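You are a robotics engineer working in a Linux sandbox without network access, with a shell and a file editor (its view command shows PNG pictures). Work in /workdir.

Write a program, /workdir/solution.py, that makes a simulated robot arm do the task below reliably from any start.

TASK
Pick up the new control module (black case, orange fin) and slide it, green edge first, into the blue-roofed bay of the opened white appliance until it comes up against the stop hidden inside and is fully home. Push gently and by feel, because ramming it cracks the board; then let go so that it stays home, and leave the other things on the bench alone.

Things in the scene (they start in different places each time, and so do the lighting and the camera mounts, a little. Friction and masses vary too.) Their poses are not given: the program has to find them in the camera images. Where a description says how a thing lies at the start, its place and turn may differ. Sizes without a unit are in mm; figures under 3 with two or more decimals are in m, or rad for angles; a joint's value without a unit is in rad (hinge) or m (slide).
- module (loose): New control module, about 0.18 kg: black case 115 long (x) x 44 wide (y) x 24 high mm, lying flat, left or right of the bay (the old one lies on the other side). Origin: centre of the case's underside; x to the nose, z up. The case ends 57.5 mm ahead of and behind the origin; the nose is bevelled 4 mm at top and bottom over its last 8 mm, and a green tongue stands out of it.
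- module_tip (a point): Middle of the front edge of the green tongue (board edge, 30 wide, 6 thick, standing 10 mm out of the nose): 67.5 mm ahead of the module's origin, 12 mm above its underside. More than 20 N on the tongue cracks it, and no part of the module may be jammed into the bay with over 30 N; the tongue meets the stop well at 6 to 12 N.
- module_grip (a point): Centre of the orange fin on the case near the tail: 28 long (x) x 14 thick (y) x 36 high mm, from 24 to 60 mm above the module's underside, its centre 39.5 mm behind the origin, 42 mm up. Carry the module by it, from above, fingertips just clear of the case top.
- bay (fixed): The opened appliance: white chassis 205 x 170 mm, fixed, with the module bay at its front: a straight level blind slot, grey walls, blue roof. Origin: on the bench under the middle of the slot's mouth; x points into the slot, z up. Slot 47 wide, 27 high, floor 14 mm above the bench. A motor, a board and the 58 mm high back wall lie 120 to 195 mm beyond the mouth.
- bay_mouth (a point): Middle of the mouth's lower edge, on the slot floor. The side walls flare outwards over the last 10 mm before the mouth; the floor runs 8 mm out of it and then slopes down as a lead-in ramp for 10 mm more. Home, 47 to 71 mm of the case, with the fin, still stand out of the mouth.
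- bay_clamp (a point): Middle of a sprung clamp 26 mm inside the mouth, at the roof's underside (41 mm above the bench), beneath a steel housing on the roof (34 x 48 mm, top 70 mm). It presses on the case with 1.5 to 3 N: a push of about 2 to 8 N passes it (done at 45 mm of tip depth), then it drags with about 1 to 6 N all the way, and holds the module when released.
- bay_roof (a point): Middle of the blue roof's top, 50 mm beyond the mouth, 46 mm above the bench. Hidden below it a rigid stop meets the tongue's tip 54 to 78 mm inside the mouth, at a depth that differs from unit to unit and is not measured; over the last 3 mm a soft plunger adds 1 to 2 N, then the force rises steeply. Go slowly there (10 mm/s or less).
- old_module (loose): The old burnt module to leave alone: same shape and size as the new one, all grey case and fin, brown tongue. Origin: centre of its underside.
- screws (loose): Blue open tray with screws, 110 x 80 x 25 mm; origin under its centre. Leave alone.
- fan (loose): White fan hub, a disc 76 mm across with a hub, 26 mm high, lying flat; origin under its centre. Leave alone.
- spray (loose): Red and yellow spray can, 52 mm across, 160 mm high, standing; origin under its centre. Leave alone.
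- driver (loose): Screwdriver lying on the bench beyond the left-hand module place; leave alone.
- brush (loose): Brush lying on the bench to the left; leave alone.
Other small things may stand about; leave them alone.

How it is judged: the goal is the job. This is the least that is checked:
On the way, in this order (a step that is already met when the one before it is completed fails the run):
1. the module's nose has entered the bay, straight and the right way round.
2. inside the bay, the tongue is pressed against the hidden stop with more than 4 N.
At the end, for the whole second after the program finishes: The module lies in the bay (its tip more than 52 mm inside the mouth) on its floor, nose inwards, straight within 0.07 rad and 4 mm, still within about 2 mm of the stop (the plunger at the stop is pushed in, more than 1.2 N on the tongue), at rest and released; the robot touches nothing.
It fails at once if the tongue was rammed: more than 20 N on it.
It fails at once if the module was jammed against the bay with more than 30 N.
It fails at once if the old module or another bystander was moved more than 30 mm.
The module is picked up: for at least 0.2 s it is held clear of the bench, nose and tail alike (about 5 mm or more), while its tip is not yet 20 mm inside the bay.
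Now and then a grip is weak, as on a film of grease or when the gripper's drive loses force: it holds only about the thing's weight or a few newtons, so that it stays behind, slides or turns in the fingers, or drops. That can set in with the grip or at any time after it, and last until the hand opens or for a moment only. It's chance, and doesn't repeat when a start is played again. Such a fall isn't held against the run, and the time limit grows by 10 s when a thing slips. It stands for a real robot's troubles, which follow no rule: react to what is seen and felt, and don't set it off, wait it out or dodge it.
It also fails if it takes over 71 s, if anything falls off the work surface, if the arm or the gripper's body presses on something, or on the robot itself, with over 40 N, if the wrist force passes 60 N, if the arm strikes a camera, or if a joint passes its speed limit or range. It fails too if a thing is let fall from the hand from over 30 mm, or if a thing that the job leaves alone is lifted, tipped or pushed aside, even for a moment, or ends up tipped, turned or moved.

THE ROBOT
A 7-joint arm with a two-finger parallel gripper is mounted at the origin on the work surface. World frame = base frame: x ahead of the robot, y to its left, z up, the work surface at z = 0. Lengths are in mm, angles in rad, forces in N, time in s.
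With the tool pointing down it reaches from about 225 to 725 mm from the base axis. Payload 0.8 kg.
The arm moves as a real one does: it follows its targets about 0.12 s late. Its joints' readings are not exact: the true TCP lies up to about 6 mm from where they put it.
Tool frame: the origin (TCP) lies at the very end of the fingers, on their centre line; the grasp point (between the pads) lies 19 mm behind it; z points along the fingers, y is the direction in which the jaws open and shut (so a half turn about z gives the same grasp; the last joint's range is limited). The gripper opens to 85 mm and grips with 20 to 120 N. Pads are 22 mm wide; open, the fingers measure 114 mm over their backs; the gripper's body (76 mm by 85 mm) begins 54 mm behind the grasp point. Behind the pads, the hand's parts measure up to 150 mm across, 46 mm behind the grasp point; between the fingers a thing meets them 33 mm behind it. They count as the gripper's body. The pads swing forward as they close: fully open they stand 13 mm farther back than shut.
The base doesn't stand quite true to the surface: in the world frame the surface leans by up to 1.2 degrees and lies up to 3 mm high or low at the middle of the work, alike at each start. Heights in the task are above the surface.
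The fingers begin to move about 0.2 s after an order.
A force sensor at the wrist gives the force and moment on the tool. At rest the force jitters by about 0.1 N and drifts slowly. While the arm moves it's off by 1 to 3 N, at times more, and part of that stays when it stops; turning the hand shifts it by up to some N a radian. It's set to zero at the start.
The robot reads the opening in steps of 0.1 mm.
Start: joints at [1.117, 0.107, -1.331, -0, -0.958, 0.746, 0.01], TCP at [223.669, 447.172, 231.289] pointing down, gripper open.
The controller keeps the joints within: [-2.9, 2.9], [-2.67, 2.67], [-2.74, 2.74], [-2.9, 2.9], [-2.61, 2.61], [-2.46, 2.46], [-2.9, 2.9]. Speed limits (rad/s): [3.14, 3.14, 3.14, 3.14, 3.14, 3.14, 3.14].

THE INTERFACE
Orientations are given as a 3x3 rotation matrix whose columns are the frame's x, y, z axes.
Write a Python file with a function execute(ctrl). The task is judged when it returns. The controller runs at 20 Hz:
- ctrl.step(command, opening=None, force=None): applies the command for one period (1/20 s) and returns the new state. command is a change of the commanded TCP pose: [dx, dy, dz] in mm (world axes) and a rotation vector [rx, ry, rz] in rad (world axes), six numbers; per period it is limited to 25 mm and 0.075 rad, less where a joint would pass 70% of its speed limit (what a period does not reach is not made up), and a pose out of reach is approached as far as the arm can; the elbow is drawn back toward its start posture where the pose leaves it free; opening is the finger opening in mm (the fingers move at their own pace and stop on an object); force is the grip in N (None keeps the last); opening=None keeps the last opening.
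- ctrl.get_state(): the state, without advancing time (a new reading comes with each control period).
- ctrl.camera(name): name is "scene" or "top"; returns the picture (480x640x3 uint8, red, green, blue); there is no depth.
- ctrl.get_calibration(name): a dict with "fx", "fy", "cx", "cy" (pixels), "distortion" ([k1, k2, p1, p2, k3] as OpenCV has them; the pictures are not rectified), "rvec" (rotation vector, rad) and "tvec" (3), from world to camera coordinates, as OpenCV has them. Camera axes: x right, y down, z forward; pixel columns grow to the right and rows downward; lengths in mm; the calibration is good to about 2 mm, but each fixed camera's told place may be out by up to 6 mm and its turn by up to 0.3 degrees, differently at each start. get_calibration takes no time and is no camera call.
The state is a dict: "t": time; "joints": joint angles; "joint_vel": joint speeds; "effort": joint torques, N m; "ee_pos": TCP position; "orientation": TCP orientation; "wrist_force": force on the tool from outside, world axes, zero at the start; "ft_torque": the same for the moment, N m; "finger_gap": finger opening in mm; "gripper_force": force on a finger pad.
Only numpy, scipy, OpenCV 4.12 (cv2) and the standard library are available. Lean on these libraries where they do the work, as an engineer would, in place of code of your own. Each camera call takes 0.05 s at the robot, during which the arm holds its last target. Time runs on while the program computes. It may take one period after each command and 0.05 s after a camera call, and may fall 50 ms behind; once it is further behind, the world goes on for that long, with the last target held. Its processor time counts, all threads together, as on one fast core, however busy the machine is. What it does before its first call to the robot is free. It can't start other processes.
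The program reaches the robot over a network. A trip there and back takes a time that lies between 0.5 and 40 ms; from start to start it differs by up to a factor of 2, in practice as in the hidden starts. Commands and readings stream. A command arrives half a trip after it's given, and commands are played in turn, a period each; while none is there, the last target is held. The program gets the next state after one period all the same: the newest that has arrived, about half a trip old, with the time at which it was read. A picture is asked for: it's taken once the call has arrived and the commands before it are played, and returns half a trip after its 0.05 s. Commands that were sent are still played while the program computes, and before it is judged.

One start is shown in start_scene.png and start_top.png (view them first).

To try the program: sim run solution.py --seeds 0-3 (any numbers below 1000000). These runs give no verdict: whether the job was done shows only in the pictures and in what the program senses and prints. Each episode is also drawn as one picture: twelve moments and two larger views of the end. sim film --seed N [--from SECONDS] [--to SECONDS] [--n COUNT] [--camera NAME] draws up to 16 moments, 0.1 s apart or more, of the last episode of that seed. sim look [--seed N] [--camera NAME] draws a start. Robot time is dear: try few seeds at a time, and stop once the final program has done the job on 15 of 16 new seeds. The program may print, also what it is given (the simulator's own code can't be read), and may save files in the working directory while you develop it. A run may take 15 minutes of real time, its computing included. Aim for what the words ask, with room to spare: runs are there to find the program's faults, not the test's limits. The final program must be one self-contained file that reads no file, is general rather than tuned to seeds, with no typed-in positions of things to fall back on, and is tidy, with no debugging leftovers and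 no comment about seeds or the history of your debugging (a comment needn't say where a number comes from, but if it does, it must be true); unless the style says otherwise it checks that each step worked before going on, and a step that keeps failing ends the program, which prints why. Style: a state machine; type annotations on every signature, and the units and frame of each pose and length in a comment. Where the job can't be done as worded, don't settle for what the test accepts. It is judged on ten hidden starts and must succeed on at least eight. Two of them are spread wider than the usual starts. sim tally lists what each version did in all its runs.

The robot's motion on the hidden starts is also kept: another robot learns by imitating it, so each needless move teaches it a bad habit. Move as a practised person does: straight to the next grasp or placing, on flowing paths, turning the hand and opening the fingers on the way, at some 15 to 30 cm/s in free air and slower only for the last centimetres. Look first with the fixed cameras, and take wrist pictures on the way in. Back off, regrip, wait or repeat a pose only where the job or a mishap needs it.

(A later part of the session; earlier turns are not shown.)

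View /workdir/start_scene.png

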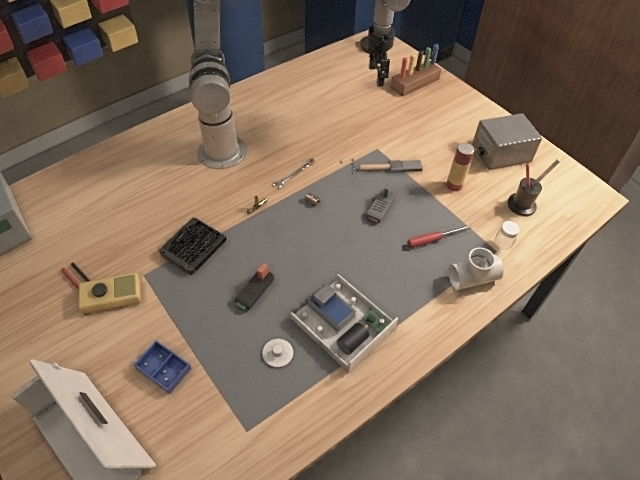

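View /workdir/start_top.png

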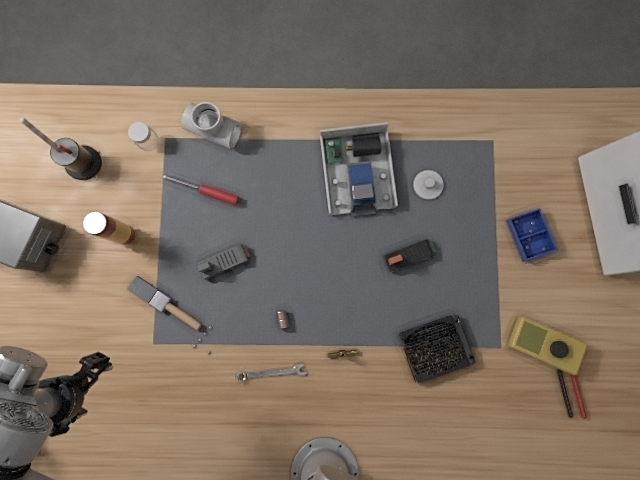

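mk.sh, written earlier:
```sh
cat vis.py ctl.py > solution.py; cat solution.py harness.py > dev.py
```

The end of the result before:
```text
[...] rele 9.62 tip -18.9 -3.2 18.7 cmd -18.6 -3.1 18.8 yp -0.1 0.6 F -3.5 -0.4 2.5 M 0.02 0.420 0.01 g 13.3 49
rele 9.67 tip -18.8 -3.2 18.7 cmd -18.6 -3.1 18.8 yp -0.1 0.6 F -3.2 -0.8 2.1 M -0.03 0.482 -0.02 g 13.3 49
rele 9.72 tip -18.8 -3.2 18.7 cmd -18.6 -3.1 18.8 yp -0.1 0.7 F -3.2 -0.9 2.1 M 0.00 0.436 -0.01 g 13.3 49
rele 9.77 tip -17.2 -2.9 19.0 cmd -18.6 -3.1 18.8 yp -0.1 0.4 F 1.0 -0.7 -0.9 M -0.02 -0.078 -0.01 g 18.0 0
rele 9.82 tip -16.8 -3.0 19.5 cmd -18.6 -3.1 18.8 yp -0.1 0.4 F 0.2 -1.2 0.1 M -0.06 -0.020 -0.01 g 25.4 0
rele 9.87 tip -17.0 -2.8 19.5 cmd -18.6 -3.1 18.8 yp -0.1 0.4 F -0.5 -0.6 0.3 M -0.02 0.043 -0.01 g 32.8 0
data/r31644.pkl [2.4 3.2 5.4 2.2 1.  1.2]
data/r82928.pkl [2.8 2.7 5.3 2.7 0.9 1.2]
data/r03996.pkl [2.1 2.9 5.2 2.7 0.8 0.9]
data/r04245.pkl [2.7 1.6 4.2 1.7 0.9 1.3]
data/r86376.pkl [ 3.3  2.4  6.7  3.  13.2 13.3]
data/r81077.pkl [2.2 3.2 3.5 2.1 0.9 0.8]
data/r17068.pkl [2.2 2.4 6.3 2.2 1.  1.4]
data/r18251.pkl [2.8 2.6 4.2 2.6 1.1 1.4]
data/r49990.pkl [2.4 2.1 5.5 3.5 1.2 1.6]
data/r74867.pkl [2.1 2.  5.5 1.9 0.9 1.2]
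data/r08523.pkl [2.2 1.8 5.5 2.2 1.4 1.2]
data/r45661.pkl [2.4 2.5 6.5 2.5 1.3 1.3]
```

```bash
cd /workdir; python3 - <<'E' &&
s=open("ctl.py").read()
def rep(a,b):
    global s
    assert a in s,a
    s=s.replace(a,b)
rep("70.0, 15.0)","40.0, 15.0)")
rep("[-27.0, 0.0, 28.0]","[-27.0, 0.0, 25.0]");rep("np.linspace(0, 1, 13)","np.linspace(0, 1, 17)");rep("arm.guard(4.0)","arm.guard(3.0)")
rep("            self.step(self.hand)\n","            self.follow([self.hand] * 3)\n")
rep('''        if not self.arm.follow(path, stop=self.grip_failing):
            return self.mishap("the module slipped in the fingers", State.SET_DOWN)
''','''        if not (self.move_held(path[:-16], 12.0) and self.move_held(path[-16:], 6.0)):
            return self.mishap("the module slipped in the fingers or touched something", State.SET_DOWN)
''')
rep('''            binding = arm.guard(10.0)
            arm.follow(timed(curve(arm.target, level), SLIDE_SPEED), stop=lambda: binding() or self.grip_failing())
''','''            self.move_held(timed(curve(arm.target, level), SLIDE_SPEED), 10.0)
''')
rep("    def hand_for(",'''    def move_held(self, path: Sequence[Pose], limit: float) -> bool:
        """Move with the module in hand. False if the grip failed or the force changed by over `limit` (N)."""
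        touched = self.arm.guard(limit)
        return self.arm.follow(path, stop=lambda: touched() or self.grip_failing())

    def hand_for(''')
rep("path[:-16], 12.0) and self.move_held(path[-16:], 6.0)","path[:descent], 12.0) and self.move_held(path[descent:], 6.0)")
rep("        if not (self.move_held(path","        descent = max(len(path) - 16, 12)  # the period from which it comes down in front of the bay\n        if not (self.move_held(path")
rep('''            excess = -self.contact()[0][0] - HOLD_FORCE  # N
            if excess < 1.5 or self.grip_failing():
                break
            self.slide(min(-4.5 * excess, SEAT_SPEED))
''','''            force, _ = self.contact()
            excess = -force[0] - HOLD_FORCE  # N
            if (excess < 1.5 and force[2] > RESTING[0]) or self.grip_failing():
                break
            speed = min(-4.5 * excess, SEAT_SPEED)  # mm/s
            self.slide(speed, sinking=1.0 - 0.25 * min(speed, 0))  # the hand rises as the arm unbends
''')
rep('''"""Ease the push, so that the arm won't spring far when it lets go, but keep the module on the stop."""''','''"""Ease the push and rest the module on the floor, still on the stop, so that letting go won't jolt it."""''')
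rep('''def slide(self, speed: float) -> None:
        """Move the module along the slot at `speed` (mm/s) for a period, yielding sideways, up and in pitch."""''','''def slide(self, speed: float, sinking: float = 0.0) -> None:
        """Move the module inwards and down (mm/s, bay axes) for a period, yielding sideways, up and in pitch."""''')
rep("0.7 * beyond(force[2], *support)])  # mm/s","0.7 * beyond(force[2], *support) - sinking])")
rep("HOLD_FORCE = 2.5","HOLD_FORCE = 3.0")
open("ctl.py","w").write(s)
E
sh mk.sh && (cat dev.py fault.py; echo '_PLAN={"74867":("release",0),"31644":("release",0)}') > devg.py && sim run devg.py --seeds 4,9 | grep -v drawn; python3 prof.py 31644 74867; python3 show.py 31644 ease,release 1 0 17.3
```

```text
seed 4: ran (24.24 s, 0.66 s of it while the program computed)
  peaks (forces smoothed over 0.04 s; joint_speed as a share of its limit): {'wrist_N': 10.99, 'joint_speed': 0.32}
  printed:
    bench 0.56 [-129.95  332.93    0.  ]
    aim 0.53 -6.9 -4.2
    8.4 s: the module jammed short of the stop.
    slot 0.67 [-27.99  -0.25   0.  ]
    bench 0.58 [-27.08  -0.4    0.  ]
    aim 0.54 -3.0 0.0
    home 68.8 drag 1.8 [-0.05 14.3 ] [-10.54   0.64   4.43] -0.009057705955050732
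    eased 69.0 [-4.35  0.86  5.83] 0.286422504005744
    slot 0.62 [70.14  0.68 14.  ]
    The module is home, its tip about 70 mm inside the bay.
    74867 survey@0.0 reach@0.5 grip@2.9 carry@3.7 aim@5.8 insert@6.7 back_out@8.4 set_down@9.6 release@10.2 find_again@11.3 reach@11.7 grip@12.7 carry@13.5 aim@14.5 insert@15.4 ease@20.7 release@21.4 check@22.9
seed 9: ran (25.3 s, 0.36 s of it while the program computed)
  peaks (forces smoothed over 0.04 s; joint_speed as a share of its limit): {'wrist_N': 12.46, 'joint_speed': 0.36}
  printed:
    bench 0.70 [-135.02 -385.18    0.  ]
    aim 0.68 4.5 -0.8
    home 71.9 drag 1.4 [ 0.04 18.32] [-10.4   -0.08   5.19] 0.08332329686261497
    eased 71.9 [-4.4  -0.29  3.65] -0.018700226028176004
    slot 0.76 [71.33 -1.42 14.  ]
    home 72.8 drag 3.5 [-0.01 14.01] [-11.96   0.32   4.39] -0.017749802816873217
    eased 73.1 [-4.4   0.19  4.15] 0.4152646477384081
    slot 0.86 [72.22 -0.31 14.  ]
    The module is home, its tip about 72 mm inside the bay.
    31644 survey@0.0 reach@0.5 grip@4.7 carry@5.5 aim@8.9 insert@9.7 ease@15.9 release@16.6 find_again@18.0 reach@18.1 grip@19.0 insert@20.1 ease@21.7 release@22.4 check@23.9
2 run
31644 push [-0.8 -0.9 -0.8 -0.8 -0.1  0.9  1.3  1.3] Fz [-4.4 -4.  -2.9 -2.7 -1.5 -0.7 -1.  -1.2] [np.float64(1.47)]
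74867 push [ nan  nan  nan  nan  nan -4.6  nan -0.6] Fz [nan nan nan nan nan 0.4 nan 1.1] [np.float64(77.01)]
ease 15.93 tip 72.0 0.1 18.4 cmd 82.9 -0.0 23.8 yp 0.0 0.7 F -11.7 -0.6 2.4 M 0.03 1.992 0.04 g 13.3 45
ease 15.98 tip 72.0 0.0 18.4 cmd 81.3 -0.0 23.5 yp 0.0 0.7 F -11.6 -0.5 2.3 M 0.04 1.970 0.03 g 13.3 45
ease 16.03 tip 72.0 0.0 18.5 cmd 79.6 0.0 23.3 yp 0.0 0.6 F -11.2 -0.8 1.4 M 0.05 1.923 0.05 g 13.3 45
ease 16.08 tip 72.1 0.1 18.7 cmd 77.9 -0.0 22.9 yp 0.0 0.4 F -9.8 -0.6 0.1 M 0.02 1.784 0.04 g 13.3 45
ease 16.13 tip 72.1 0.1 18.8 cmd 76.2 -0.0 22.4 yp 0.0 0.2 F -8.2 -0.5 -1.0 M 0.01 1.529 0.04 g 13.3 44
ease 16.18 tip 72.2 0.1 19.0 cmd 74.9 0.0 21.6 yp 0.0 -0.0 F -7.3 -0.6 -1.7 M 0.01 1.321 0.04 g 13.3 44
ease 16.23 tip 72.1 0.1 18.9 cmd 73.9 0.0 20.7 yp 0.0 -0.1 F -6.4 -0.6 -1.6 M -0.00 1.165 0.04 g 13.3 44
ease 16.28 tip 72.0 0.1 18.8 cmd 73.1 -0.0 19.9 yp 0.0 -0.2 F -6.4 -0.6 -0.6 M 0.04 1.055 0.04 g 13.3 44
ease 16.33 tip 72.0 0.1 18.8 cmd 72.5 0.0 19.2 yp 0.0 -0.2 F -6.4 -0.6 0.1 M 0.02 1.012 0.03 g 13.3 45
ease 16.38 tip 72.0 0.1 18.8 cmd 71.9 -0.0 18.7 yp 0.0 -0.2 F -6.3 -0.6 0.0 M 0.03 1.017 0.04 g 13.3 45
ease 16.43 tip 72.0 0.1 18.7 cmd 71.4 0.0 18.4 yp 0.0 -0.2 F -6.4 -0.6 0.6 M 0.02 0.945 0.05 g 13.3 45
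ease 16.48 tip 71.9 0.1 18.6 cmd 70.8 -0.0 18.2 yp 0.0 -0.2 F -6.2 -0.4 1.5 M 0.03 0.837 0.04 g 13.3 45
ease 16.53 tip 71.9 0.1 18.6 cmd 70.3 -0.0 17.9 yp 0.0 -0.2 F -5.9 -0.7 1.4 M 0.03 0.778 0.04 g 13.3 45
ease 16.58 tip 71.9 0.1 18.6 cmd 69.8 -0.0 17.7 yp 0.0 -0.3 F -5.4 -0.8 1.1 M 0.03 0.719 0.04 g 13.3 45
rele 16.63 tip 71.9 0.0 18.6 cmd 69.4 0.0 17.5 yp 0.0 -0.4 F -5.1 -0.8 1.1 M 0.04 0.621 0.03 g 13.3 45
rele 16.68 tip 71.9 0.1 18.7 cmd 69.4 0.0 17.5 yp 0.0 -0.4 F -4.7 -0.7 1.0 M 0.02 0.535 0.03 g 13.3 45
rele 16.73 tip 71.9 0.1 18.7 cmd 69.4 0.0 17.5 yp 0.0 -0.5 F -4.3 -0.8 0.9 M 0.04 0.462 0.02 g 13.3 45
rele 16.78 tip 71.9 0.1 18.7 cmd 69.4 0.0 17.5 yp 0.0 -0.5 F -4.0 -0.8 0.8 M 0.05 0.391 0.03 g 13.3 45
rele 16.83 tip 71.9 0.1 18.7 cmd 69.4 0.0 17.5 yp 0.0 -0.5 F -3.4 -0.9 0.6 M 0.04 0.320 0.03 g 13.3 45
rele 16.88 tip 71.8 0.1 18.7 cmd 69.4 0.0 17.5 yp 0.0 -0.5 F -2.9 -0.9 0.2 M 0.04 0.252 0.02 g 13.5 38
rele 16.93 tip 71.8 0.1 18.6 cmd 69.4 0.0 17.5 yp 0.0 -0.5 F -2.5 -1.0 0.2 M 0.03 0.179 0.02 g 13.7 25
rele 16.98 tip 71.9 0.1 18.6 cmd 69.4 0.0 17.5 yp 0.0 -0.5 F -2.2 -0.9 -0.1 M 0.05 0.117 0.02 g 13.7 19
rele 17.03 tip 71.8 0.1 18.6 cmd 69.4 0.0 17.5 yp 0.0 -0.5 F -1.9 -0.9 -0.2 M 0.03 0.061 0.02 g 13.8 14
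rele 17.08 tip 71.8 0.1 18.6 cmd 69.4 0.0 17.5 yp 0.0 -0.5 F -1.6 -0.9 -0.6 M 0.05 0.010 0.01 g 13.9 9
rele 17.13 tip 71.6 0.1 18.3 cmd 69.4 0.0 17.5 yp -0.0 -0.5 F -0.8 -0.9 -1.7 M 0.04 0.008 0.01 g 13.9 3
rele 17.18 tip 70.9 0.1 17.7 cmd 69.4 0.0 17.5 yp -0.0 -0.4 F -1.1 -0.7 -1.9 M -0.00 0.084 0.01 g 14.0 1
rele 17.23 tip 70.6 0.0 17.7 cmd 69.4 0.0 17.5 yp -0.0 -0.4 F -1.3 -0.4 -1.1 M -0.00 0.036 0.02 g 14.1 0
rele 17.28 tip 71.4 0.0 18.5 cmd 69.4 0.0 17.5 yp 0.0 -0.5 F -0.3 -0.7 -0.3 M -0.00 -0.009 0.02 g 14.2 0
/workdir/prof.py:12: RuntimeWarning: Mean of empty slice.
  print(k,"push",np.array([(z[0]-a[(x>l)&(x<=h),1]).mean() for l,h in zip(E,E[1:])]),"Fz",np.array([(a[(x>l)&(x<=h),3]-z[2]).mean() for l,h in zip(E,E[1:])]),[round(s[-1][0]-s[0][0],2) for s in segs[1:]])
numpy/_core/_methods.py:144: RuntimeWarning: invalid value encountered in scalar divide
  ret = ret.dtype.type(ret / rcount)
```

```bash
cd /workdir; python3 show.py 74867 all 2 3.5 8.7; python3 show.py 31644 all 2 5.3 11.5
```

```text
grip 3.51 tip -129.8 333.2 0.4 cmd -129.9 332.9 0.0 yp 94.0 -0.0 F 0.2 0.6 1.3 M 0.13 -0.003 0.00 g 13.8 11
grip 3.61 tip -129.5 333.1 0.4 cmd -129.9 332.9 0.0 yp 94.0 -0.0 F 0.5 -0.4 1.0 M 0.05 -0.033 0.01 g 13.5 35
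grip 3.71 tip -129.5 333.2 0.5 cmd -129.9 332.9 0.0 yp 94.0 -0.0 F 0.4 -0.4 1.1 M 0.07 -0.008 0.03 g 13.3 46
carr 3.81 tip -129.5 333.2 0.4 cmd -129.9 332.9 0.2 yp 94.0 -0.0 F 0.1 -0.3 1.4 M 0.09 0.029 0.02 g 13.3 46
carr 3.91 tip -129.5 333.1 0.5 cmd -129.9 332.9 3.6 yp 94.0 -0.0 F 0.6 -1.0 0.7 M -0.07 -0.037 0.01 g 13.3 46
carr 4.01 tip -134.1 329.9 1.3 cmd -129.8 331.6 14.5 yp 94.0 0.3 F -0.4 0.1 -4.2 M 0.06 0.094 0.01 g 13.3 46
carr 4.11 tip -133.3 327.6 14.2 cmd -127.4 326.1 29.9 yp 93.2 0.3 F 0.5 0.1 -3.7 M 0.04 0.039 0.02 g 13.3 46
carr 4.21 tip -122.9 323.8 35.0 cmd -119.9 314.8 41.1 yp 90.2 -0.2 F 0.8 -0.8 -1.0 M -0.01 0.001 0.02 g 13.3 46
carr 4.31 tip -112.3 311.8 47.2 cmd -109.1 298.1 46.4 yp 84.5 -0.4 F 0.6 -0.5 -1.6 M -0.04 0.003 0.00 g 13.3 46
carr 4.41 tip -103.8 292.5 50.4 cmd -98.5 276.6 49.1 yp 77.5 -0.2 F -0.1 0.0 -1.4 M 0.04 0.052 0.00 g 13.3 46
carr 4.51 tip -93.6 269.6 52.8 cmd -88.8 251.1 50.5 yp 70.1 -0.2 F 1.0 -0.2 -2.1 M 0.03 0.052 0.01 g 13.3 46
carr 4.61 tip -83.8 243.2 54.4 cmd -79.9 222.7 51.1 yp 62.6 -0.3 F 1.1 0.0 -1.7 M 0.02 0.052 0.00 g 13.3 46
carr 4.71 tip -75.3 213.8 54.9 cmd -72.1 192.5 51.1 yp 55.2 -0.3 F 0.9 -0.3 -2.1 M 0.02 0.064 0.01 g 13.3 46
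carr 4.81 tip -67.5 183.1 55.0 cmd -65.2 161.2 50.7 yp 47.7 -0.3 F 0.2 -0.3 -0.8 M 0.01 0.074 0.01 g 13.3 46
carr 4.91 tip -60.8 151.6 54.7 cmd -59.2 129.7 49.9 yp 40.3 -0.3 F 0.3 0.6 -2.1 M 0.02 0.081 -0.01 g 13.3 46
carr 5.01 tip -55.0 120.2 53.9 cmd -54.1 98.8 48.7 yp 32.8 -0.3 F -0.3 0.9 -2.1 M 0.01 0.097 -0.00 g 13.3 46
carr 5.11 tip -50.1 89.6 52.7 cmd -49.8 69.4 47.0 yp 25.3 -0.4 F -0.1 1.0 -2.7 M 0.01 0.109 -0.02 g 13.3 46
carr 5.21 tip -45.9 60.8 50.9 cmd -45.9 42.4 44.6 yp 17.9 -0.4 F 0.4 0.7 -2.5 M 0.00 0.100 -0.01 g 13.3 46
carr 5.31 tip -42.2 35.0 48.1 cmd -41.9 19.6 40.9 yp 10.6 -0.4 F -0.2 1.0 -1.6 M -0.02 0.089 -0.01 g 13.3 46
carr 5.41 tip -38.8 15.0 44.4 cmd -36.8 5.4 35.3 yp 4.7 -0.3 F -1.0 0.7 -1.9 M -0.03 0.172 -0.02 g 13.3 46
carr 5.51 tip -34.1 4.1 37.7 cmd -31.3 0.7 29.4 yp 1.4 -0.3 F -0.0 0.9 -1.9 M -0.02 0.080 -0.01 g 13.3 46
carr 5.61 tip -30.7 0.3 30.5 cmd -28.0 0.1 26.0 yp 0.3 -0.1 F 0.2 1.2 -2.2 M 0.01 0.079 -0.01 g 13.3 46
carr 5.71 tip -27.7 -0.0 27.2 cmd -27.0 0.0 25.0 yp 0.1 -0.1 F 0.4 1.3 -1.6 M 0.03 0.059 -0.01 g 13.3 46
carr 5.81 tip -27.2 0.1 26.0 cmd -27.0 0.0 25.0 yp 0.0 -0.0 F -0.1 1.4 -1.9 M 0.03 0.085 -0.01 g 13.3 46
aim 5.97 tip -33.7 -4.1 25.6 cmd -32.2 -4.2 24.9 yp 0.0 -0.0 F -0.6 1.0 -1.7 M 0.01 0.150 -0.01 g 13.3 46
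aim 6.08 tip -30.1 -3.9 25.3 cmd -28.7 -3.8 24.0 yp -0.0 -0.1 F 0.2 1.0 -1.9 M 0.01 0.060 -0.00 g 13.3 46
aim 6.17 tip -26.7 -3.5 24.2 cmd -25.2 -3.3 22.6 yp -0.0 -0.1 F -1.7 1.4 -0.3 M 0.03 -0.110 -0.01 g 13.3 45
aim 6.28 tip -24.1 -3.1 21.6 cmd -21.7 -2.5 20.8 yp -0.0 0.0 F -0.3 0.7 -2.0 M 0.00 0.076 -0.01 g 13.3 45
aim 6.38 tip -20.4 -2.3 19.9 cmd -18.2 -1.7 18.9 yp -0.0 -0.0 F -0.2 1.0 -1.7 M 0.03 0.074 -0.01 g 13.3 45
aim 6.47 tip -17.0 -1.8 18.0 cmd -14.7 -1.0 17.1 yp -0.0 0.0 F -0.2 0.8 -2.2 M 0.03 0.074 -0.01 g 13.3 45
aim 6.58 tip -13.7 -1.1 16.2 cmd -11.2 -0.4 15.7 yp -0.0 0.0 F -0.4 1.4 -2.0 M 0.03 0.090 -0.01 g 13.3 45
aim 6.67 tip -10.5 -0.5 15.0 cmd -7.7 -0.0 14.8 yp -0.0 0.1 F -1.1 1.1 0.8 M 0.03 0.135 -0.02 g 13.3 45
inse 6.78 tip -8.9 -0.2 15.2 cmd -4.5 0.0 14.9 yp 0.0 0.3 F -5.6 1.0 6.2 M -0.01 0.565 -0.02 g 13.3 46
inse 6.88 tip -8.8 -0.2 15.2 cmd -1.8 0.0 17.0 yp 0.0 0.5 F -8.4 0.9 7.4 M 0.00 1.082 -0.01 g 13.3 46
inse 6.97 tip -8.7 -0.1 15.4 cmd -0.6 0.0 19.1 yp 0.0 0.5 F -8.2 0.5 6.4 M -0.03 1.179 -0.01 g 13.3 46
inse 7.08 tip -8.6 -0.1 15.7 cmd -0.1 0.0 20.0 yp 0.0 0.5 F -8.0 0.6 4.5 M -0.03 1.270 -0.02 g 13.3 46
inse 7.17 tip -8.4 -0.1 16.1 cmd 0.5 0.0 20.4 yp 0.0 0.5 F -7.2 0.9 1.9 M -0.02 1.388 -0.02 g 13.3 45
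inse 7.28 tip -8.4 -0.1 16.1 cmd 1.1 0.0 20.4 yp 0.0 0.7 F -7.5 1.2 1.7 M 0.03 1.457 -0.01 g 13.3 45
inse 7.38 tip -8.4 -0.2 16.0 cmd 1.9 0.0 20.4 yp 0.1 0.9 F -8.6 1.5 2.6 M 0.09 1.605 0.00 g 13.3 45
inse 7.47 tip -8.3 -0.2 16.1 cmd 2.6 0.0 20.9 yp 0.1 1.0 F -9.4 1.5 2.9 M 0.09 1.725 0.01 g 13.3 45
inse 7.58 tip -8.2 -0.2 16.2 cmd 3.1 0.0 21.6 yp 0.1 1.1 F -9.6 1.5 2.0 M 0.11 1.811 0.01 g 13.3 45
inse 7.67 tip -8.2 -0.2 16.3 cmd 3.5 0.0 22.0 yp 0.1 1.1 F -9.4 1.6 1.2 M 0.11 1.854 0.02 g 13.3 45
inse 7.78 tip -8.2 -0.2 16.4 cmd 3.7 0.0 22.1 yp 0.1 1.2 F -9.5 1.5 1.0 M 0.13 1.895 0.03 g 13.3 45
inse 7.88 tip -8.1 -0.2 16.4 cmd 4.0 0.0 22.2 yp 0.1 1.3 F -9.5 1.9 1.3 M 0.16 1.950 0.04 g 13.3 45
inse 7.97 tip -8.2 -0.2 16.4 cmd 4.2 0.0 22.3 yp 0.1 1.4 F -10.1 2.1 1.4 M 0.18 2.016 0.04 g 13.3 45
inse 8.07 tip -8.1 -0.2 16.5 cmd 4.5 0.0 22.7 yp 0.1 1.5 F -10.2 2.0 1.3 M 0.19 2.063 0.05 g 13.3 45
inse 8.18 tip -8.1 -0.2 16.6 cmd 4.6 0.1 22.9 yp 0.2 1.5 F -9.9 2.0 0.8 M 0.19 2.056 0.05 g 13.3 45
inse 8.28 tip -8.0 -0.3 16.6 cmd 4.6 0.1 22.9 yp 0.2 1.6 F -9.8 2.4 0.8 M 0.21 2.061 0.05 g 13.3 45
inse 8.38 tip -8.0 -0.2 16.6 cmd 4.7 0.2 22.9 yp 0.1 1.7 F -10.0 2.1 0.8 M 0.18 2.060 0.04 g 13.3 45
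back 8.47 tip -8.1 -0.3 16.6 cmd 4.8 0.3 23.1 yp 0.1 1.8 F -10.0 2.0 0.8 M 0.16 2.072 0.04 g 13.3 45
back 8.57 tip -8.3 -0.2 16.5 cmd -8.0 -0.2 16.6 yp 0.2 1.8 F -4.9 1.9 -0.6 M 0.17 1.005 0.05 g 13.3 45
back 8.68 tip -8.3 -0.3 16.5 cmd -8.1 -0.2 16.6 yp 0.2 1.9 F -3.4 1.7 -1.0 M 0.16 0.734 0.05 g 13.3 45
grip 5.33 tip -134.9 -385.2 -0.0 cmd -135.0 -385.2 0.0 yp 172.2 0.0 F 1.5 -0.7 0.2 M -0.06 -0.063 -0.01 g 13.7 23
grip 5.42 tip -134.8 -385.3 -0.0 cmd -135.0 -385.2 0.0 yp 172.2 0.0 F 0.9 -0.6 0.0 M -0.03 -0.036 -0.02 g 13.3 46
carr 5.53 tip -134.8 -385.3 -0.0 cmd -135.0 -385.2 0.0 yp 172.2 0.0 F 0.9 -0.5 0.3 M -0.03 -0.010 -0.00 g 13.3 47
carr 5.62 tip -134.8 -385.3 -0.0 cmd -135.0 -385.2 1.2 yp 172.2 0.1 F 0.6 -0.3 0.2 M 0.02 0.050 -0.01 g 13.3 47
carr 5.72 tip -135.9 -384.4 0.4 cmd -135.2 -384.7 8.0 yp 172.3 -0.1 F -0.4 0.8 -2.3 M 0.06 0.114 0.01 g 13.3 46
carr 5.83 tip -140.5 -381.2 7.4 cmd -136.8 -381.3 21.7 yp 172.3 -0.7 F 2.5 -0.3 -6.3 M -0.01 0.215 -0.01 g 13.3 44
carr 5.92 tip -138.7 -381.6 24.9 cmd -140.5 -377.0 34.4 yp 173.8 0.0 F 0.8 -0.0 -1.8 M 0.07 0.109 -0.00 g 13.3 44
carr 6.03 tip -139.1 -380.5 40.1 cmd -144.5 -376.9 40.8 yp 178.1 0.5 F -0.7 -0.9 -1.1 M 0.03 0.095 -0.00 g 13.3 44
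carr 6.12 tip -143.9 -379.6 44.5 cmd -147.0 -378.9 43.8 yp -175.5 0.3 F 0.6 -0.4 -2.5 M -0.01 0.054 -0.01 g 13.3 44
carr 6.22 tip -147.0 -380.1 46.5 cmd -148.2 -378.8 46.0 yp -168.3 0.1 F 0.6 -0.9 -2.6 M 0.01 0.038 -0.00 g 13.3 44
carr 6.33 tip -147.3 -379.5 49.1 cmd -148.3 -376.5 47.7 yp -160.9 0.2 F 0.8 -1.3 -2.4 M 0.02 0.064 0.01 g 13.3 44
carr 6.42 tip -146.9 -376.5 51.0 cmd -147.3 -372.0 49.0 yp -153.5 0.2 F 0.7 -1.4 -2.5 M 0.01 0.052 0.00 g 13.3 44
carr 6.53 tip -145.4 -371.2 52.4 cmd -145.1 -365.3 49.9 yp -146.1 0.1 F -0.4 -0.7 -3.2 M -0.00 0.052 0.00 g 13.3 44
carr 6.62 tip -142.6 -363.9 53.6 cmd -141.8 -356.5 50.5 yp -138.6 0.1 F 0.2 -2.0 -3.0 M 0.00 0.058 0.02 g 13.3 44
carr 6.72 tip -138.7 -354.5 54.5 cmd -137.4 -345.8 50.9 yp -131.2 0.1 F 1.0 -0.6 -2.0 M -0.01 0.062 0.01 g 13.3 44
carr 6.83 tip -133.9 -343.2 55.2 cmd -132.1 -333.3 51.2 yp -123.7 0.1 F -0.1 -0.7 -2.6 M -0.02 0.058 0.02 g 13.3 44
carr 6.92 tip -128.1 -330.1 55.6 cmd -125.9 -319.0 51.3 yp -116.2 0.0 F 0.6 -1.5 -1.9 M -0.02 0.078 0.01 g 13.3 44
carr 7.03 tip -121.5 -315.3 56.0 cmd -119.0 -303.1 51.2 yp -108.8 -0.0 F 0.6 -1.3 -3.4 M -0.03 0.072 0.01 g 13.3 44
carr 7.12 tip -114.3 -298.9 56.2 cmd -111.6 -285.7 51.1 yp -101.3 -0.1 F 0.7 -1.4 -3.3 M -0.03 0.071 0.01 g 13.3 44
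carr 7.22 tip -106.6 -281.0 56.3 cmd -103.9 -267.0 50.8 yp -93.9 -0.1 F -0.2 -1.0 -3.0 M -0.03 0.082 0.02 g 13.3 44
carr 7.33 tip -98.6 -261.9 56.2 cmd -95.9 -247.0 50.5 yp -86.4 -0.2 F 0.4 -2.0 -2.0 M -0.03 0.082 0.02 g 13.3 44
carr 7.42 tip -90.5 -241.5 56.1 cmd -87.9 -225.9 50.1 yp -79.0 -0.2 F -0.5 -2.2 -2.4 M -0.03 0.091 0.02 g 13.3 44
carr 7.53 tip -82.4 -220.0 55.8 cmd -80.1 -203.9 49.6 yp -71.5 -0.3 F 0.1 -2.5 -3.5 M -0.02 0.093 0.03 g 13.3 44
carr 7.62 tip -74.6 -197.7 55.5 cmd -72.6 -181.1 49.0 yp -64.1 -0.4 F -1.4 -1.7 -2.9 M -0.02 0.097 0.01 g 13.3 44
carr 7.72 tip -67.2 -174.8 55.0 cmd -65.7 -157.9 48.3 yp -56.6 -0.4 F -0.7 -1.7 -2.5 M -0.02 0.103 0.03 g 13.3 44
carr 7.83 tip -60.3 -151.4 54.4 cmd -59.3 -134.3 47.5 yp -49.2 -0.5 F 0.1 -0.7 -3.1 M -0.02 0.110 0.02 g 13.3 44
carr 7.92 tip -54.1 -127.6 53.6 cmd -53.7 -110.8 46.5 yp -41.7 -0.5 F -0.9 -1.0 -3.0 M -0.01 0.115 0.03 g 13.3 44
carr 8.03 tip -48.7 -104.1 52.7 cmd -48.9 -87.6 45.3 yp -34.3 -0.6 F -0.7 -1.0 -2.6 M -0.01 0.110 0.03 g 13.3 44
carr 8.12 tip -44.1 -80.9 51.6 cmd -45.0 -64.9 44.0 yp -26.8 -0.6 F -1.0 -0.8 -2.1 M 0.00 0.113 0.02 g 13.3 44
carr 8.22 tip -40.4 -58.5 50.2 cmd -41.9 -43.3 42.3 yp -19.4 -0.6 F 0.3 -0.5 -2.7 M 0.01 0.117 0.02 g 13.3 44
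carr 8.32 tip -37.8 -37.3 48.3 cmd -39.4 -23.3 40.0 yp -12.0 -0.6 F -0.8 -0.7 -2.3 M 0.01 0.106 0.03 g 13.3 44
carr 8.43 tip -36.1 -19.1 46.1 cmd -36.5 -8.2 35.9 yp -5.7 -0.5 F -1.9 -0.5 -2.9 M 0.02 0.192 0.02 g 13.3 44
carr 8.53 tip -31.8 -6.9 41.5 cmd -32.0 -1.3 30.3 yp -1.9 -0.7 F -0.9 -0.5 -2.1 M 0.04 0.027 0.03 g 13.3 44
carr 8.62 tip -30.3 -1.7 33.7 cmd -28.3 -0.1 26.3 yp -0.5 -0.3 F -1.3 0.0 -2.9 M 0.03 0.140 0.02 g 13.3 44
carr 8.72 tip -27.3 -0.6 28.9 cmd -27.1 -0.0 25.1 yp -0.1 -0.3 F -0.4 -0.3 -2.7 M 0.00 0.054 0.01 g 13.3 44
carr 8.82 tip -27.0 -0.4 26.7 cmd -27.0 0.0 25.0 yp -0.1 -0.1 F -0.7 -0.5 -2.8 M -0.01 0.094 0.02 g 13.3 44
aim 8.98 tip -22.2 -1.1 25.9 cmd -22.5 -0.8 25.0 yp -0.0 -0.1 F -0.4 -0.6 -2.9 M -0.01 0.088 0.01 g 13.3 44
aim 9.08 tip -21.4 -1.0 25.4 cmd -20.4 -0.8 24.6 yp -0.0 -0.0 F -1.3 -0.4 -2.6 M 0.00 0.123 0.02 g 13.3 44
aim 9.18 tip -18.8 -0.8 24.8 cmd -18.3 -0.7 23.4 yp -0.0 -0.1 F -0.7 -0.4 -2.2 M -0.00 0.077 0.02 g 13.3 44
aim 9.28 tip -17.2 -0.7 23.0 cmd -16.3 -0.5 21.7 yp 0.0 -0.1 F -0.8 -0.6 -2.8 M -0.00 0.097 0.02 g 13.3 44
aim 9.38 tip -15.5 -0.5 20.9 cmd -14.2 -0.4 19.9 yp 0.0 -0.0 F -1.0 -0.4 -2.7 M -0.01 0.092 0.01 g 13.3 44
aim 9.48 tip -13.5 -0.3 19.0 cmd -12.2 -0.3 18.0 yp 0.0 -0.0 F -0.7 -0.8 -2.5 M -0.00 0.093 0.02 g 13.3 44
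aim 9.58 tip -11.5 -0.2 17.2 cmd -10.1 -0.1 16.3 yp 0.0 0.0 F -1.4 -0.5 -2.6 M 0.00 0.094 0.02 g 13.3 44
aim 9.68 tip -9.6 -0.1 15.6 cmd -8.1 -0.0 15.1 yp 0.0 0.0 F -1.1 -0.5 -2.7 M 0.01 0.094 0.02 g 13.3 44
inse 9.78 tip -7.6 -0.0 14.7 cmd -6.0 0.0 14.7 yp 0.0 0.0 F -1.1 -0.7 -2.3 M -0.00 0.091 0.02 g 13.3 44
inse 9.88 tip -5.2 -0.0 14.5 cmd -3.0 -0.0 14.7 yp 0.0 0.0 F -0.8 -0.9 -2.3 M -0.00 0.111 0.02 g 13.3 44
inse 9.98 tip -1.8 0.0 14.8 cmd -0.0 0.0 14.7 yp 0.0 -0.0 F -0.8 -0.2 -2.9 M -0.01 0.083 0.01 g 13.3 44
inse 10.08 tip 1.1 0.0 14.7 cmd 3.0 0.0 14.6 yp 0.0 0.0 F -1.3 -0.6 -2.6 M -0.01 0.084 0.02 g 13.3 44
inse 10.18 tip 2.3 0.1 14.5 cmd 6.0 0.0 14.7 yp 0.0 0.3 F -3.7 -0.4 1.6 M 0.04 0.423 0.05 g 13.3 45
inse 10.28 tip 4.2 0.1 15.0 cmd 9.0 0.0 15.7 yp 0.1 0.3 F -6.9 -0.7 5.6 M 0.08 0.712 0.08 g 13.3 45
inse 10.38 tip 7.7 0.2 16.7 cmd 11.0 0.0 17.7 yp 0.1 -0.0 F -5.0 -0.6 3.9 M 0.08 0.553 0.07 g 13.3 45
inse 10.48 tip 10.6 0.1 18.1 cmd 12.2 0.0 18.0 yp 0.0 -0.3 F -4.4 -0.3 2.4 M 0.06 0.455 0.05 g 13.3 45
inse 10.58 tip 11.3 0.1 18.0 cmd 13.9 0.0 17.8 yp 0.0 -0.1 F -6.8 -0.5 5.8 M 0.02 0.713 0.04 g 13.3 45
inse 10.68 tip 11.3 0.2 17.9 cmd 15.7 0.0 18.9 yp 0.0 0.2 F -8.5 -0.7 7.3 M 0.03 0.991 0.05 g 13.3 46
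inse 10.78 tip 16.8 0.1 19.4 cmd 16.7 0.0 20.4 yp -0.0 -0.5 F 0.1 -1.2 -3.3 M -0.03 -0.106 0.02 g 13.3 44
inse 10.88 tip 18.1 0.1 20.4 cmd 17.2 -0.0 18.6 yp -0.0 -0.5 F -2.2 -0.8 -1.9 M -0.01 0.278 0.01 g 13.3 44
inse 10.98 tip 19.8 0.2 18.1 cmd 19.5 0.0 17.3 yp -0.0 -0.0 F -2.0 -0.2 3.2 M 0.10 -0.165 0.04 g 13.3 45
inse 11.08 tip 22.1 0.2 18.1 cmd 22.4 0.0 17.5 yp -0.0 0.1 F -2.5 -0.4 3.1 M 0.06 -0.167 0.03 g 13.3 45
inse 11.18 tip 24.7 0.2 18.2 cmd 25.4 0.0 17.7 yp -0.0 0.2 F -1.7 -0.4 2.0 M 0.04 -0.127 0.03 g 13.3 45
inse 11.28 tip 27.0 0.2 18.3 cmd 28.4 0.0 17.9 yp 0.0 0.2 F -1.6 -0.7 1.7 M 0.03 -0.055 0.02 g 13.3 45
inse 11.38 tip 29.8 0.2 18.3 cmd 31.4 0.0 17.9 yp 0.0 0.3 F -1.9 -1.1 1.6 M 0.04 -0.078 0.03 g 13.3 45
inse 11.48 tip 32.7 0.3 18.2 cmd 34.4 0.0 18.2 yp 0.0 0.3 F -1.9 -1.0 2.2 M 0.05 -0.078 0.02 g 13.3 45
```

```bash
cd /workdir; python3 - <<'E' &&
s=open("ctl.py").read()
a='''        else:  # Let the grip fade: freed at once, the module rebounds from the stop.
            for opening in np.arange(max(arm.gap, FIN_THICKNESS - 1.5), FIN_THICKNESS + 0.25, 0.1):
                arm.step(arm.target, opening)
'''
assert a in s
s=s.replace(a,'''        else:  # Lean lightly on the stop while the grip fades: freed at once, the module rebounds.
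            leaning = arm.hand @ pose((0.5, 0, 0))
            for opening in np.arange(FIN_THICKNESS - 0.5, FIN_THICKNESS + 0.15, 0.05):
                arm.step(leaning, opening)
''')
open("ctl.py","w").write(s)
E
sh mk.sh && (cat dev.py fault.py; echo '_PLAN={"74867":("release",0),"31644":("release",0)}') > devg.py && sim run devg.py --seeds 4,9 | grep -v drawn; python3 prof.py 31644 74867; python3 show.py 31644 release 1 0 17.6
```

```text
seed 4: ran (21.11 s, 0.39 s of it while the program computed)
  peaks (forces smoothed over 0.04 s; joint_speed as a share of its limit): {'wrist_N': 12.22, 'joint_speed': 0.32}
  printed:
    bench 0.56 [-129.95  332.93    0.  ]
    aim 0.57 -6.9 -4.8
    home 63.9 drag 1.8 [-0.06 13.53] [-10.11   0.61   4.38] 0.08000081887081034
    eased 64.1 [-4.21  1.4   3.85] 0.41658682683067494
    slot 0.65 [70.65  0.73 14.  ]
    home 71.4 drag 3.5 [-0.02 14.11] [-11.74   1.14   4.47] 0.0457312791048361
    eased 71.6 [-4.44  1.41  5.41] 0.4160454341825761
    slot 0.62 [70.88  0.78 14.  ]
    The module is home, its tip about 71 mm inside the bay.
    74867 survey@0.0 reach@0.5 grip@3.0 carry@3.8 aim@5.9 insert@6.7 ease@11.5 release@12.1 find_again@13.8 reach@13.8 grip@14.7 insert@15.9 ease@17.4 release@18.0 check@19.7
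seed 9: ran (25.06 s, 0.42 s of it while the program computed)
  peaks (forces smoothed over 0.04 s; joint_speed as a share of its limit): {'wrist_N': 12.36, 'joint_speed': 0.36}
  printed:
    bench 0.70 [-135.02 -385.18    0.  ]
    aim 0.65 3.2 1.7
    home 68.3 drag 2.2 [ 0.97 12.21] [-10.64  -0.36   4.53] 0.11312181834603807
    eased 68.5 [-4.38 -0.65  4.27] 0.4870077768699468
    slot 0.87 [74.25 -1.45 14.  ]
    home 74.9 drag 3.5 [ 0.18 14.18] [-11.93   0.72   4.06] -0.0010139859263218476
    eased 75.2 [-4.47  0.37  6.4 ] 0.37372845728525694
    slot 0.86 [71.91 -1.32 14.  ]
    The module is home, its tip about 72 mm inside the bay.
    31644 survey@0.0 reach@0.5 grip@4.7 carry@5.5 aim@8.9 insert@9.8 ease@15.2 release@15.8 find_again@17.5 reach@17.6 grip@18.4 insert@19.6 ease@21.2 release@22.0 check@23.7
2 run
31644 push [0.7 1.6 2.  2.  2.3 3.4 3.3 3.3] Fz [-1.1  1.7  3.3  4.   4.8  5.7  4.9  4. ] [np.float64(1.03)]
74867 push [0.9 1.3 1.4 1.9 2.8 3.6 3.9 3.9] Fz [-1.5  0.1  1.3  2.4  3.5  4.2  4.   3.5] [np.float64(1.0)]
rele 15.84 tip 68.5 1.0 13.3 cmd 67.2 1.0 12.2 yp 0.0 0.0 F -5.2 -1.2 1.4 M 0.03 1.115 0.05 g 13.3 47
rele 15.89 tip 68.5 1.0 13.2 cmd 69.0 1.0 13.3 yp 0.0 0.0 F -5.2 -1.2 2.6 M 0.02 1.103 0.05 g 13.3 47
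rele 15.94 tip 68.5 1.0 13.2 cmd 69.0 1.0 13.3 yp 0.0 0.1 F -5.6 -1.1 3.3 M 0.05 1.117 0.05 g 13.3 47
rele 15.99 tip 68.5 1.0 13.1 cmd 69.0 1.0 13.3 yp 0.0 0.1 F -5.7 -1.2 3.4 M 0.03 1.140 0.04 g 13.3 47
rele 16.04 tip 68.5 1.0 13.1 cmd 69.0 1.0 13.3 yp 0.0 0.1 F -5.9 -1.3 3.4 M 0.03 1.141 0.05 g 13.3 47
rele 16.09 tip 68.5 1.0 13.1 cmd 69.0 1.0 13.3 yp 0.0 0.1 F -5.7 -1.0 2.3 M 0.03 1.135 0.05 g 13.5 38
rele 16.14 tip 68.4 1.0 13.0 cmd 69.0 1.0 13.3 yp 0.1 0.1 F -5.8 -1.0 3.0 M 0.03 1.135 0.05 g 13.7 23
rele 16.19 tip 68.5 1.0 13.0 cmd 69.0 1.0 13.3 yp 0.1 0.1 F -5.8 -1.1 3.1 M 0.03 1.128 0.05 g 13.7 20
rele 16.24 tip 68.5 1.0 13.1 cmd 69.0 1.0 13.3 yp 0.1 0.1 F -5.9 -1.0 2.9 M 0.03 1.114 0.05 g 13.8 17
rele 16.29 tip 68.5 1.0 13.0 cmd 69.0 1.0 13.3 yp 0.1 0.1 F -6.0 -1.0 3.0 M 0.02 1.100 0.05 g 13.8 14
rele 16.34 tip 68.5 1.0 13.0 cmd 69.0 1.0 13.3 yp 0.0 0.1 F -6.0 -1.1 2.9 M 0.02 1.096 0.04 g 13.8 11
rele 16.39 tip 68.6 1.0 13.1 cmd 69.0 1.0 13.3 yp 0.1 0.1 F -5.8 -1.1 2.9 M 0.01 1.071 0.04 g 13.9 9
rele 16.44 tip 68.7 1.0 13.1 cmd 69.0 1.0 13.3 yp 0.1 0.1 F -5.8 -1.1 3.1 M -0.01 1.033 0.05 g 13.9 6
rele 16.49 tip 68.9 0.9 13.2 cmd 69.0 1.0 13.3 yp 0.0 0.0 F -5.9 -1.3 2.9 M -0.03 0.956 0.04 g 14.0 4
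rele 16.54 tip 69.1 0.9 13.3 cmd 69.0 1.0 13.3 yp 0.0 -0.0 F -5.5 -1.6 3.6 M -0.05 0.866 0.03 g 14.0 3
rele 16.59 tip 70.1 0.9 13.5 cmd 69.0 1.0 13.3 yp 0.0 -0.2 F -3.0 -1.2 -0.1 M -0.08 0.490 0.02 g 14.0 2
rele 16.64 tip 72.0 0.9 13.9 cmd 69.0 1.0 13.3 yp 0.0 -0.4 F -1.2 -1.0 -0.8 M -0.07 0.081 0.02 g 14.1 0
rele 16.69 tip 73.2 1.0 14.8 cmd 69.0 1.0 13.3 yp 0.0 -0.6 F -0.7 -0.6 -0.4 M -0.04 0.014 0.01 g 14.1 0
rele 16.74 tip 73.6 1.1 15.3 cmd 69.0 1.0 13.3 yp 0.0 -0.6 F -0.9 -0.7 0.0 M 0.00 0.018 0.02 g 18.9 0
rele 16.79 tip 73.7 1.2 15.3 cmd 69.0 1.0 13.3 yp 0.0 -0.7 F -0.8 -0.8 -0.1 M 0.00 -0.013 0.02 g 26.2 0
rele 16.84 tip 73.3 1.2 15.0 cmd 69.0 1.0 13.3 yp 0.0 -0.6 F -1.1 -0.7 -0.2 M -0.01 0.024 0.02 g 33.6 0
rele 16.89 tip 73.2 1.2 15.0 cmd 69.0 1.0 13.5 yp 0.0 -0.6 F -0.6 -0.8 -0.3 M -0.00 0.006 0.02 g 41.2 0
rele 16.94 tip 72.9 1.2 15.0 cmd 69.0 1.0 14.4 yp 0.0 -0.5 F -0.6 -0.7 -0.4 M -0.00 0.016 0.02 g 45.8 0
rele 16.99 tip 72.1 1.2 14.8 cmd 69.0 1.0 16.6 yp 0.0 -0.4 F -0.8 -1.1 -1.0 M -0.00 -0.015 0.03 g 45.9 0
rele 17.04 tip 70.1 1.2 15.1 cmd 69.0 1.0 20.9 yp 0.0 -0.1 F -1.2 -0.8 -1.8 M -0.00 0.006 0.02 g 45.9 0
rele 17.09 tip 68.3 1.2 17.6 cmd 69.0 1.0 27.4 yp 0.0 0.1 F -1.2 -1.1 -2.0 M -0.01 0.034 0.02 g 45.9 0
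rele 17.14 tip 67.9 1.1 23.2 cmd 69.0 1.0 36.2 yp 0.0 0.2 F -0.9 -0.8 -1.9 M -0.01 0.017 0.02 g 45.9 0
rele 17.19 tip 68.4 1.0 32.0 cmd 69.0 1.0 47.0 yp 0.0 0.1 F -1.1 -0.1 -1.2 M -0.01 0.003 0.01 g 45.9 0
rele 17.24 tip 69.1 1.0 43.1 cmd 69.0 1.0 58.9 yp 0.0 0.0 F -0.8 -0.3 -1.6 M -0.00 0.013 0.02 g 45.9 0
rele 17.29 tip 70.0 1.0 55.6 cmd 69.0 1.0 70.3 yp 0.0 -0.1 F -0.5 -1.7 -1.1 M -0.00 0.016 0.02 g 45.9 0
rele 17.34 tip 71.1 1.0 68.2 cmd 69.0 1.0 79.4 yp 0.1 -0.3 F -0.9 -1.4 -0.5 M -0.00 0.006 0.02 g 45.9 0
rele 17.39 tip 72.3 0.9 79.3 cmd 69.0 1.0 85.3 yp 0.1 -0.5 F -1.0 -0.6 0.9 M 0.00 0.001 0.02 g 45.9 0
rele 17.44 tip 72.9 0.9 87.0 cmd 69.0 1.0 88.1 yp 0.1 -0.6 F -0.8 -0.7 1.7 M -0.00 -0.011 0.01 g 45.9 0
rele 17.49 tip 72.4 0.9 90.5 cmd 69.0 1.0 88.9 yp 0.1 -0.6 F -0.8 -0.7 1.2 M -0.00 -0.005 0.02 g 45.9 0
```

```bash
cd /workdir; (cat dev.py; cat <<'E'

_rel=Job.release
def _release(self):
    if self.stop_depth is None: return _rel(self)
    a=self.arm;P=[]
    snap=lambda:P.append(np.mean([self.ctrl.c.camera("scene") for _ in range(5)],0))
    h=a.hand@pose((.5,0,0));a.follow([h]*3);snap()
    for o in np.arange(13.5,14.15,.05):a.step(h,o)
    a.follow([h]*16,15.);snap()
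    a.follow([h]*10,0.);d0=self.depth();self.insert();print("travel",self.depth()-d0);self.ease()
    h=a.hand@pose((.5,0,0));a.follow([h]*3);snap();a.follow([h]*16,15.);snap()
    _pk.dump((P,self.cameras["scene"].pose,self.bay),open("data/reb.pkl","wb"))
    return _rel(self)
Job.release=_release
E
) > devg.py; sim run devg.py --seeds 1 | grep -v drawn; python3 - <<'E'
import pickle
from solution import *
np.set_printoptions(precision=2,suppress=True,linewidth=200)
P,cp,bay=pickle.load(open("data/reb.pkl","rb"));c=Camera(pickle.load(open("data/r18251.pkl","rb"))["cal"]["scene"]);c.pose=cp
T=bay@resting_in_slot(62.5);x,y=c.project(apply(T,np.array([-40,0,24.]))).astype(int)
cv2.imwrite("z1.png",np.vstack([np.hstack([cv2.resize(p[y-20:y+20,x-20:x+20,::-1].clip(0,255).astype(np.uint8),(400,400),interpolation=cv2.INTER_CUBIC) for p in Q]) for Q in(P,[128+4*(P[1]-P[0]),128+4*(P[2]-P[1]),128+4*(P[3]-P[2]),128+4*(P[3]-P[1])])]))
xs=np.arange(-68,-48,.25)
for p in P:
    c.show(p);pr=np.array([c.sample(c.project(apply(T,grid([u],[-22],np.arange(6,22,2))))).mean() for u in xs]);pr=(pr-pr[-12:].mean())/(pr[:12].mean()-pr[-12:].mean());print("tail edge",xs[0]+pr.sum()*.25)
E
```

View /workdir/z1.png

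```text
seed 1: ran (22.81 s, 0.39 s of it while the program computed)
  peaks (forces smoothed over 0.04 s; joint_speed as a share of its limit): {'wrist_N': 12.92, 'joint_speed': 0.52}
  printed:
    bench 0.65 [-34.95 283.6    0.  ]
    aim 0.59 -2.0 2.4
    home 61.7 drag 1.8 [-0.05 12.98] [-10.19  -0.59   4.57] 0.2920737930377433
    eased 61.8 [-4.35 -1.2   3.8 ] 0.42453603691908204
    home 62.8 drag 3.5 [ 0.   13.71] [-11.67   0.69   5.41] 0.09175923818532095
    travel 0.3586447125463508
    eased 63.0 [-4.45 -0.13  4.72] 0.40053305380894155
    slot 0.79 [64.87 -0.7  14.  ]
    The module is home, its tip about 65 mm inside the bay.
    18251 survey@0.0 reach@0.5 grip@3.3 carry@4.1 aim@7.3 insert@8.2 ease@12.6 release@13.2 insert@15.9 ease@17.6 check@21.4
1 run
tail edge -57.36700916290283
tail edge -57.21154975891113
tail edge -57.34324073791504
tail edge -58.11678695678711
```

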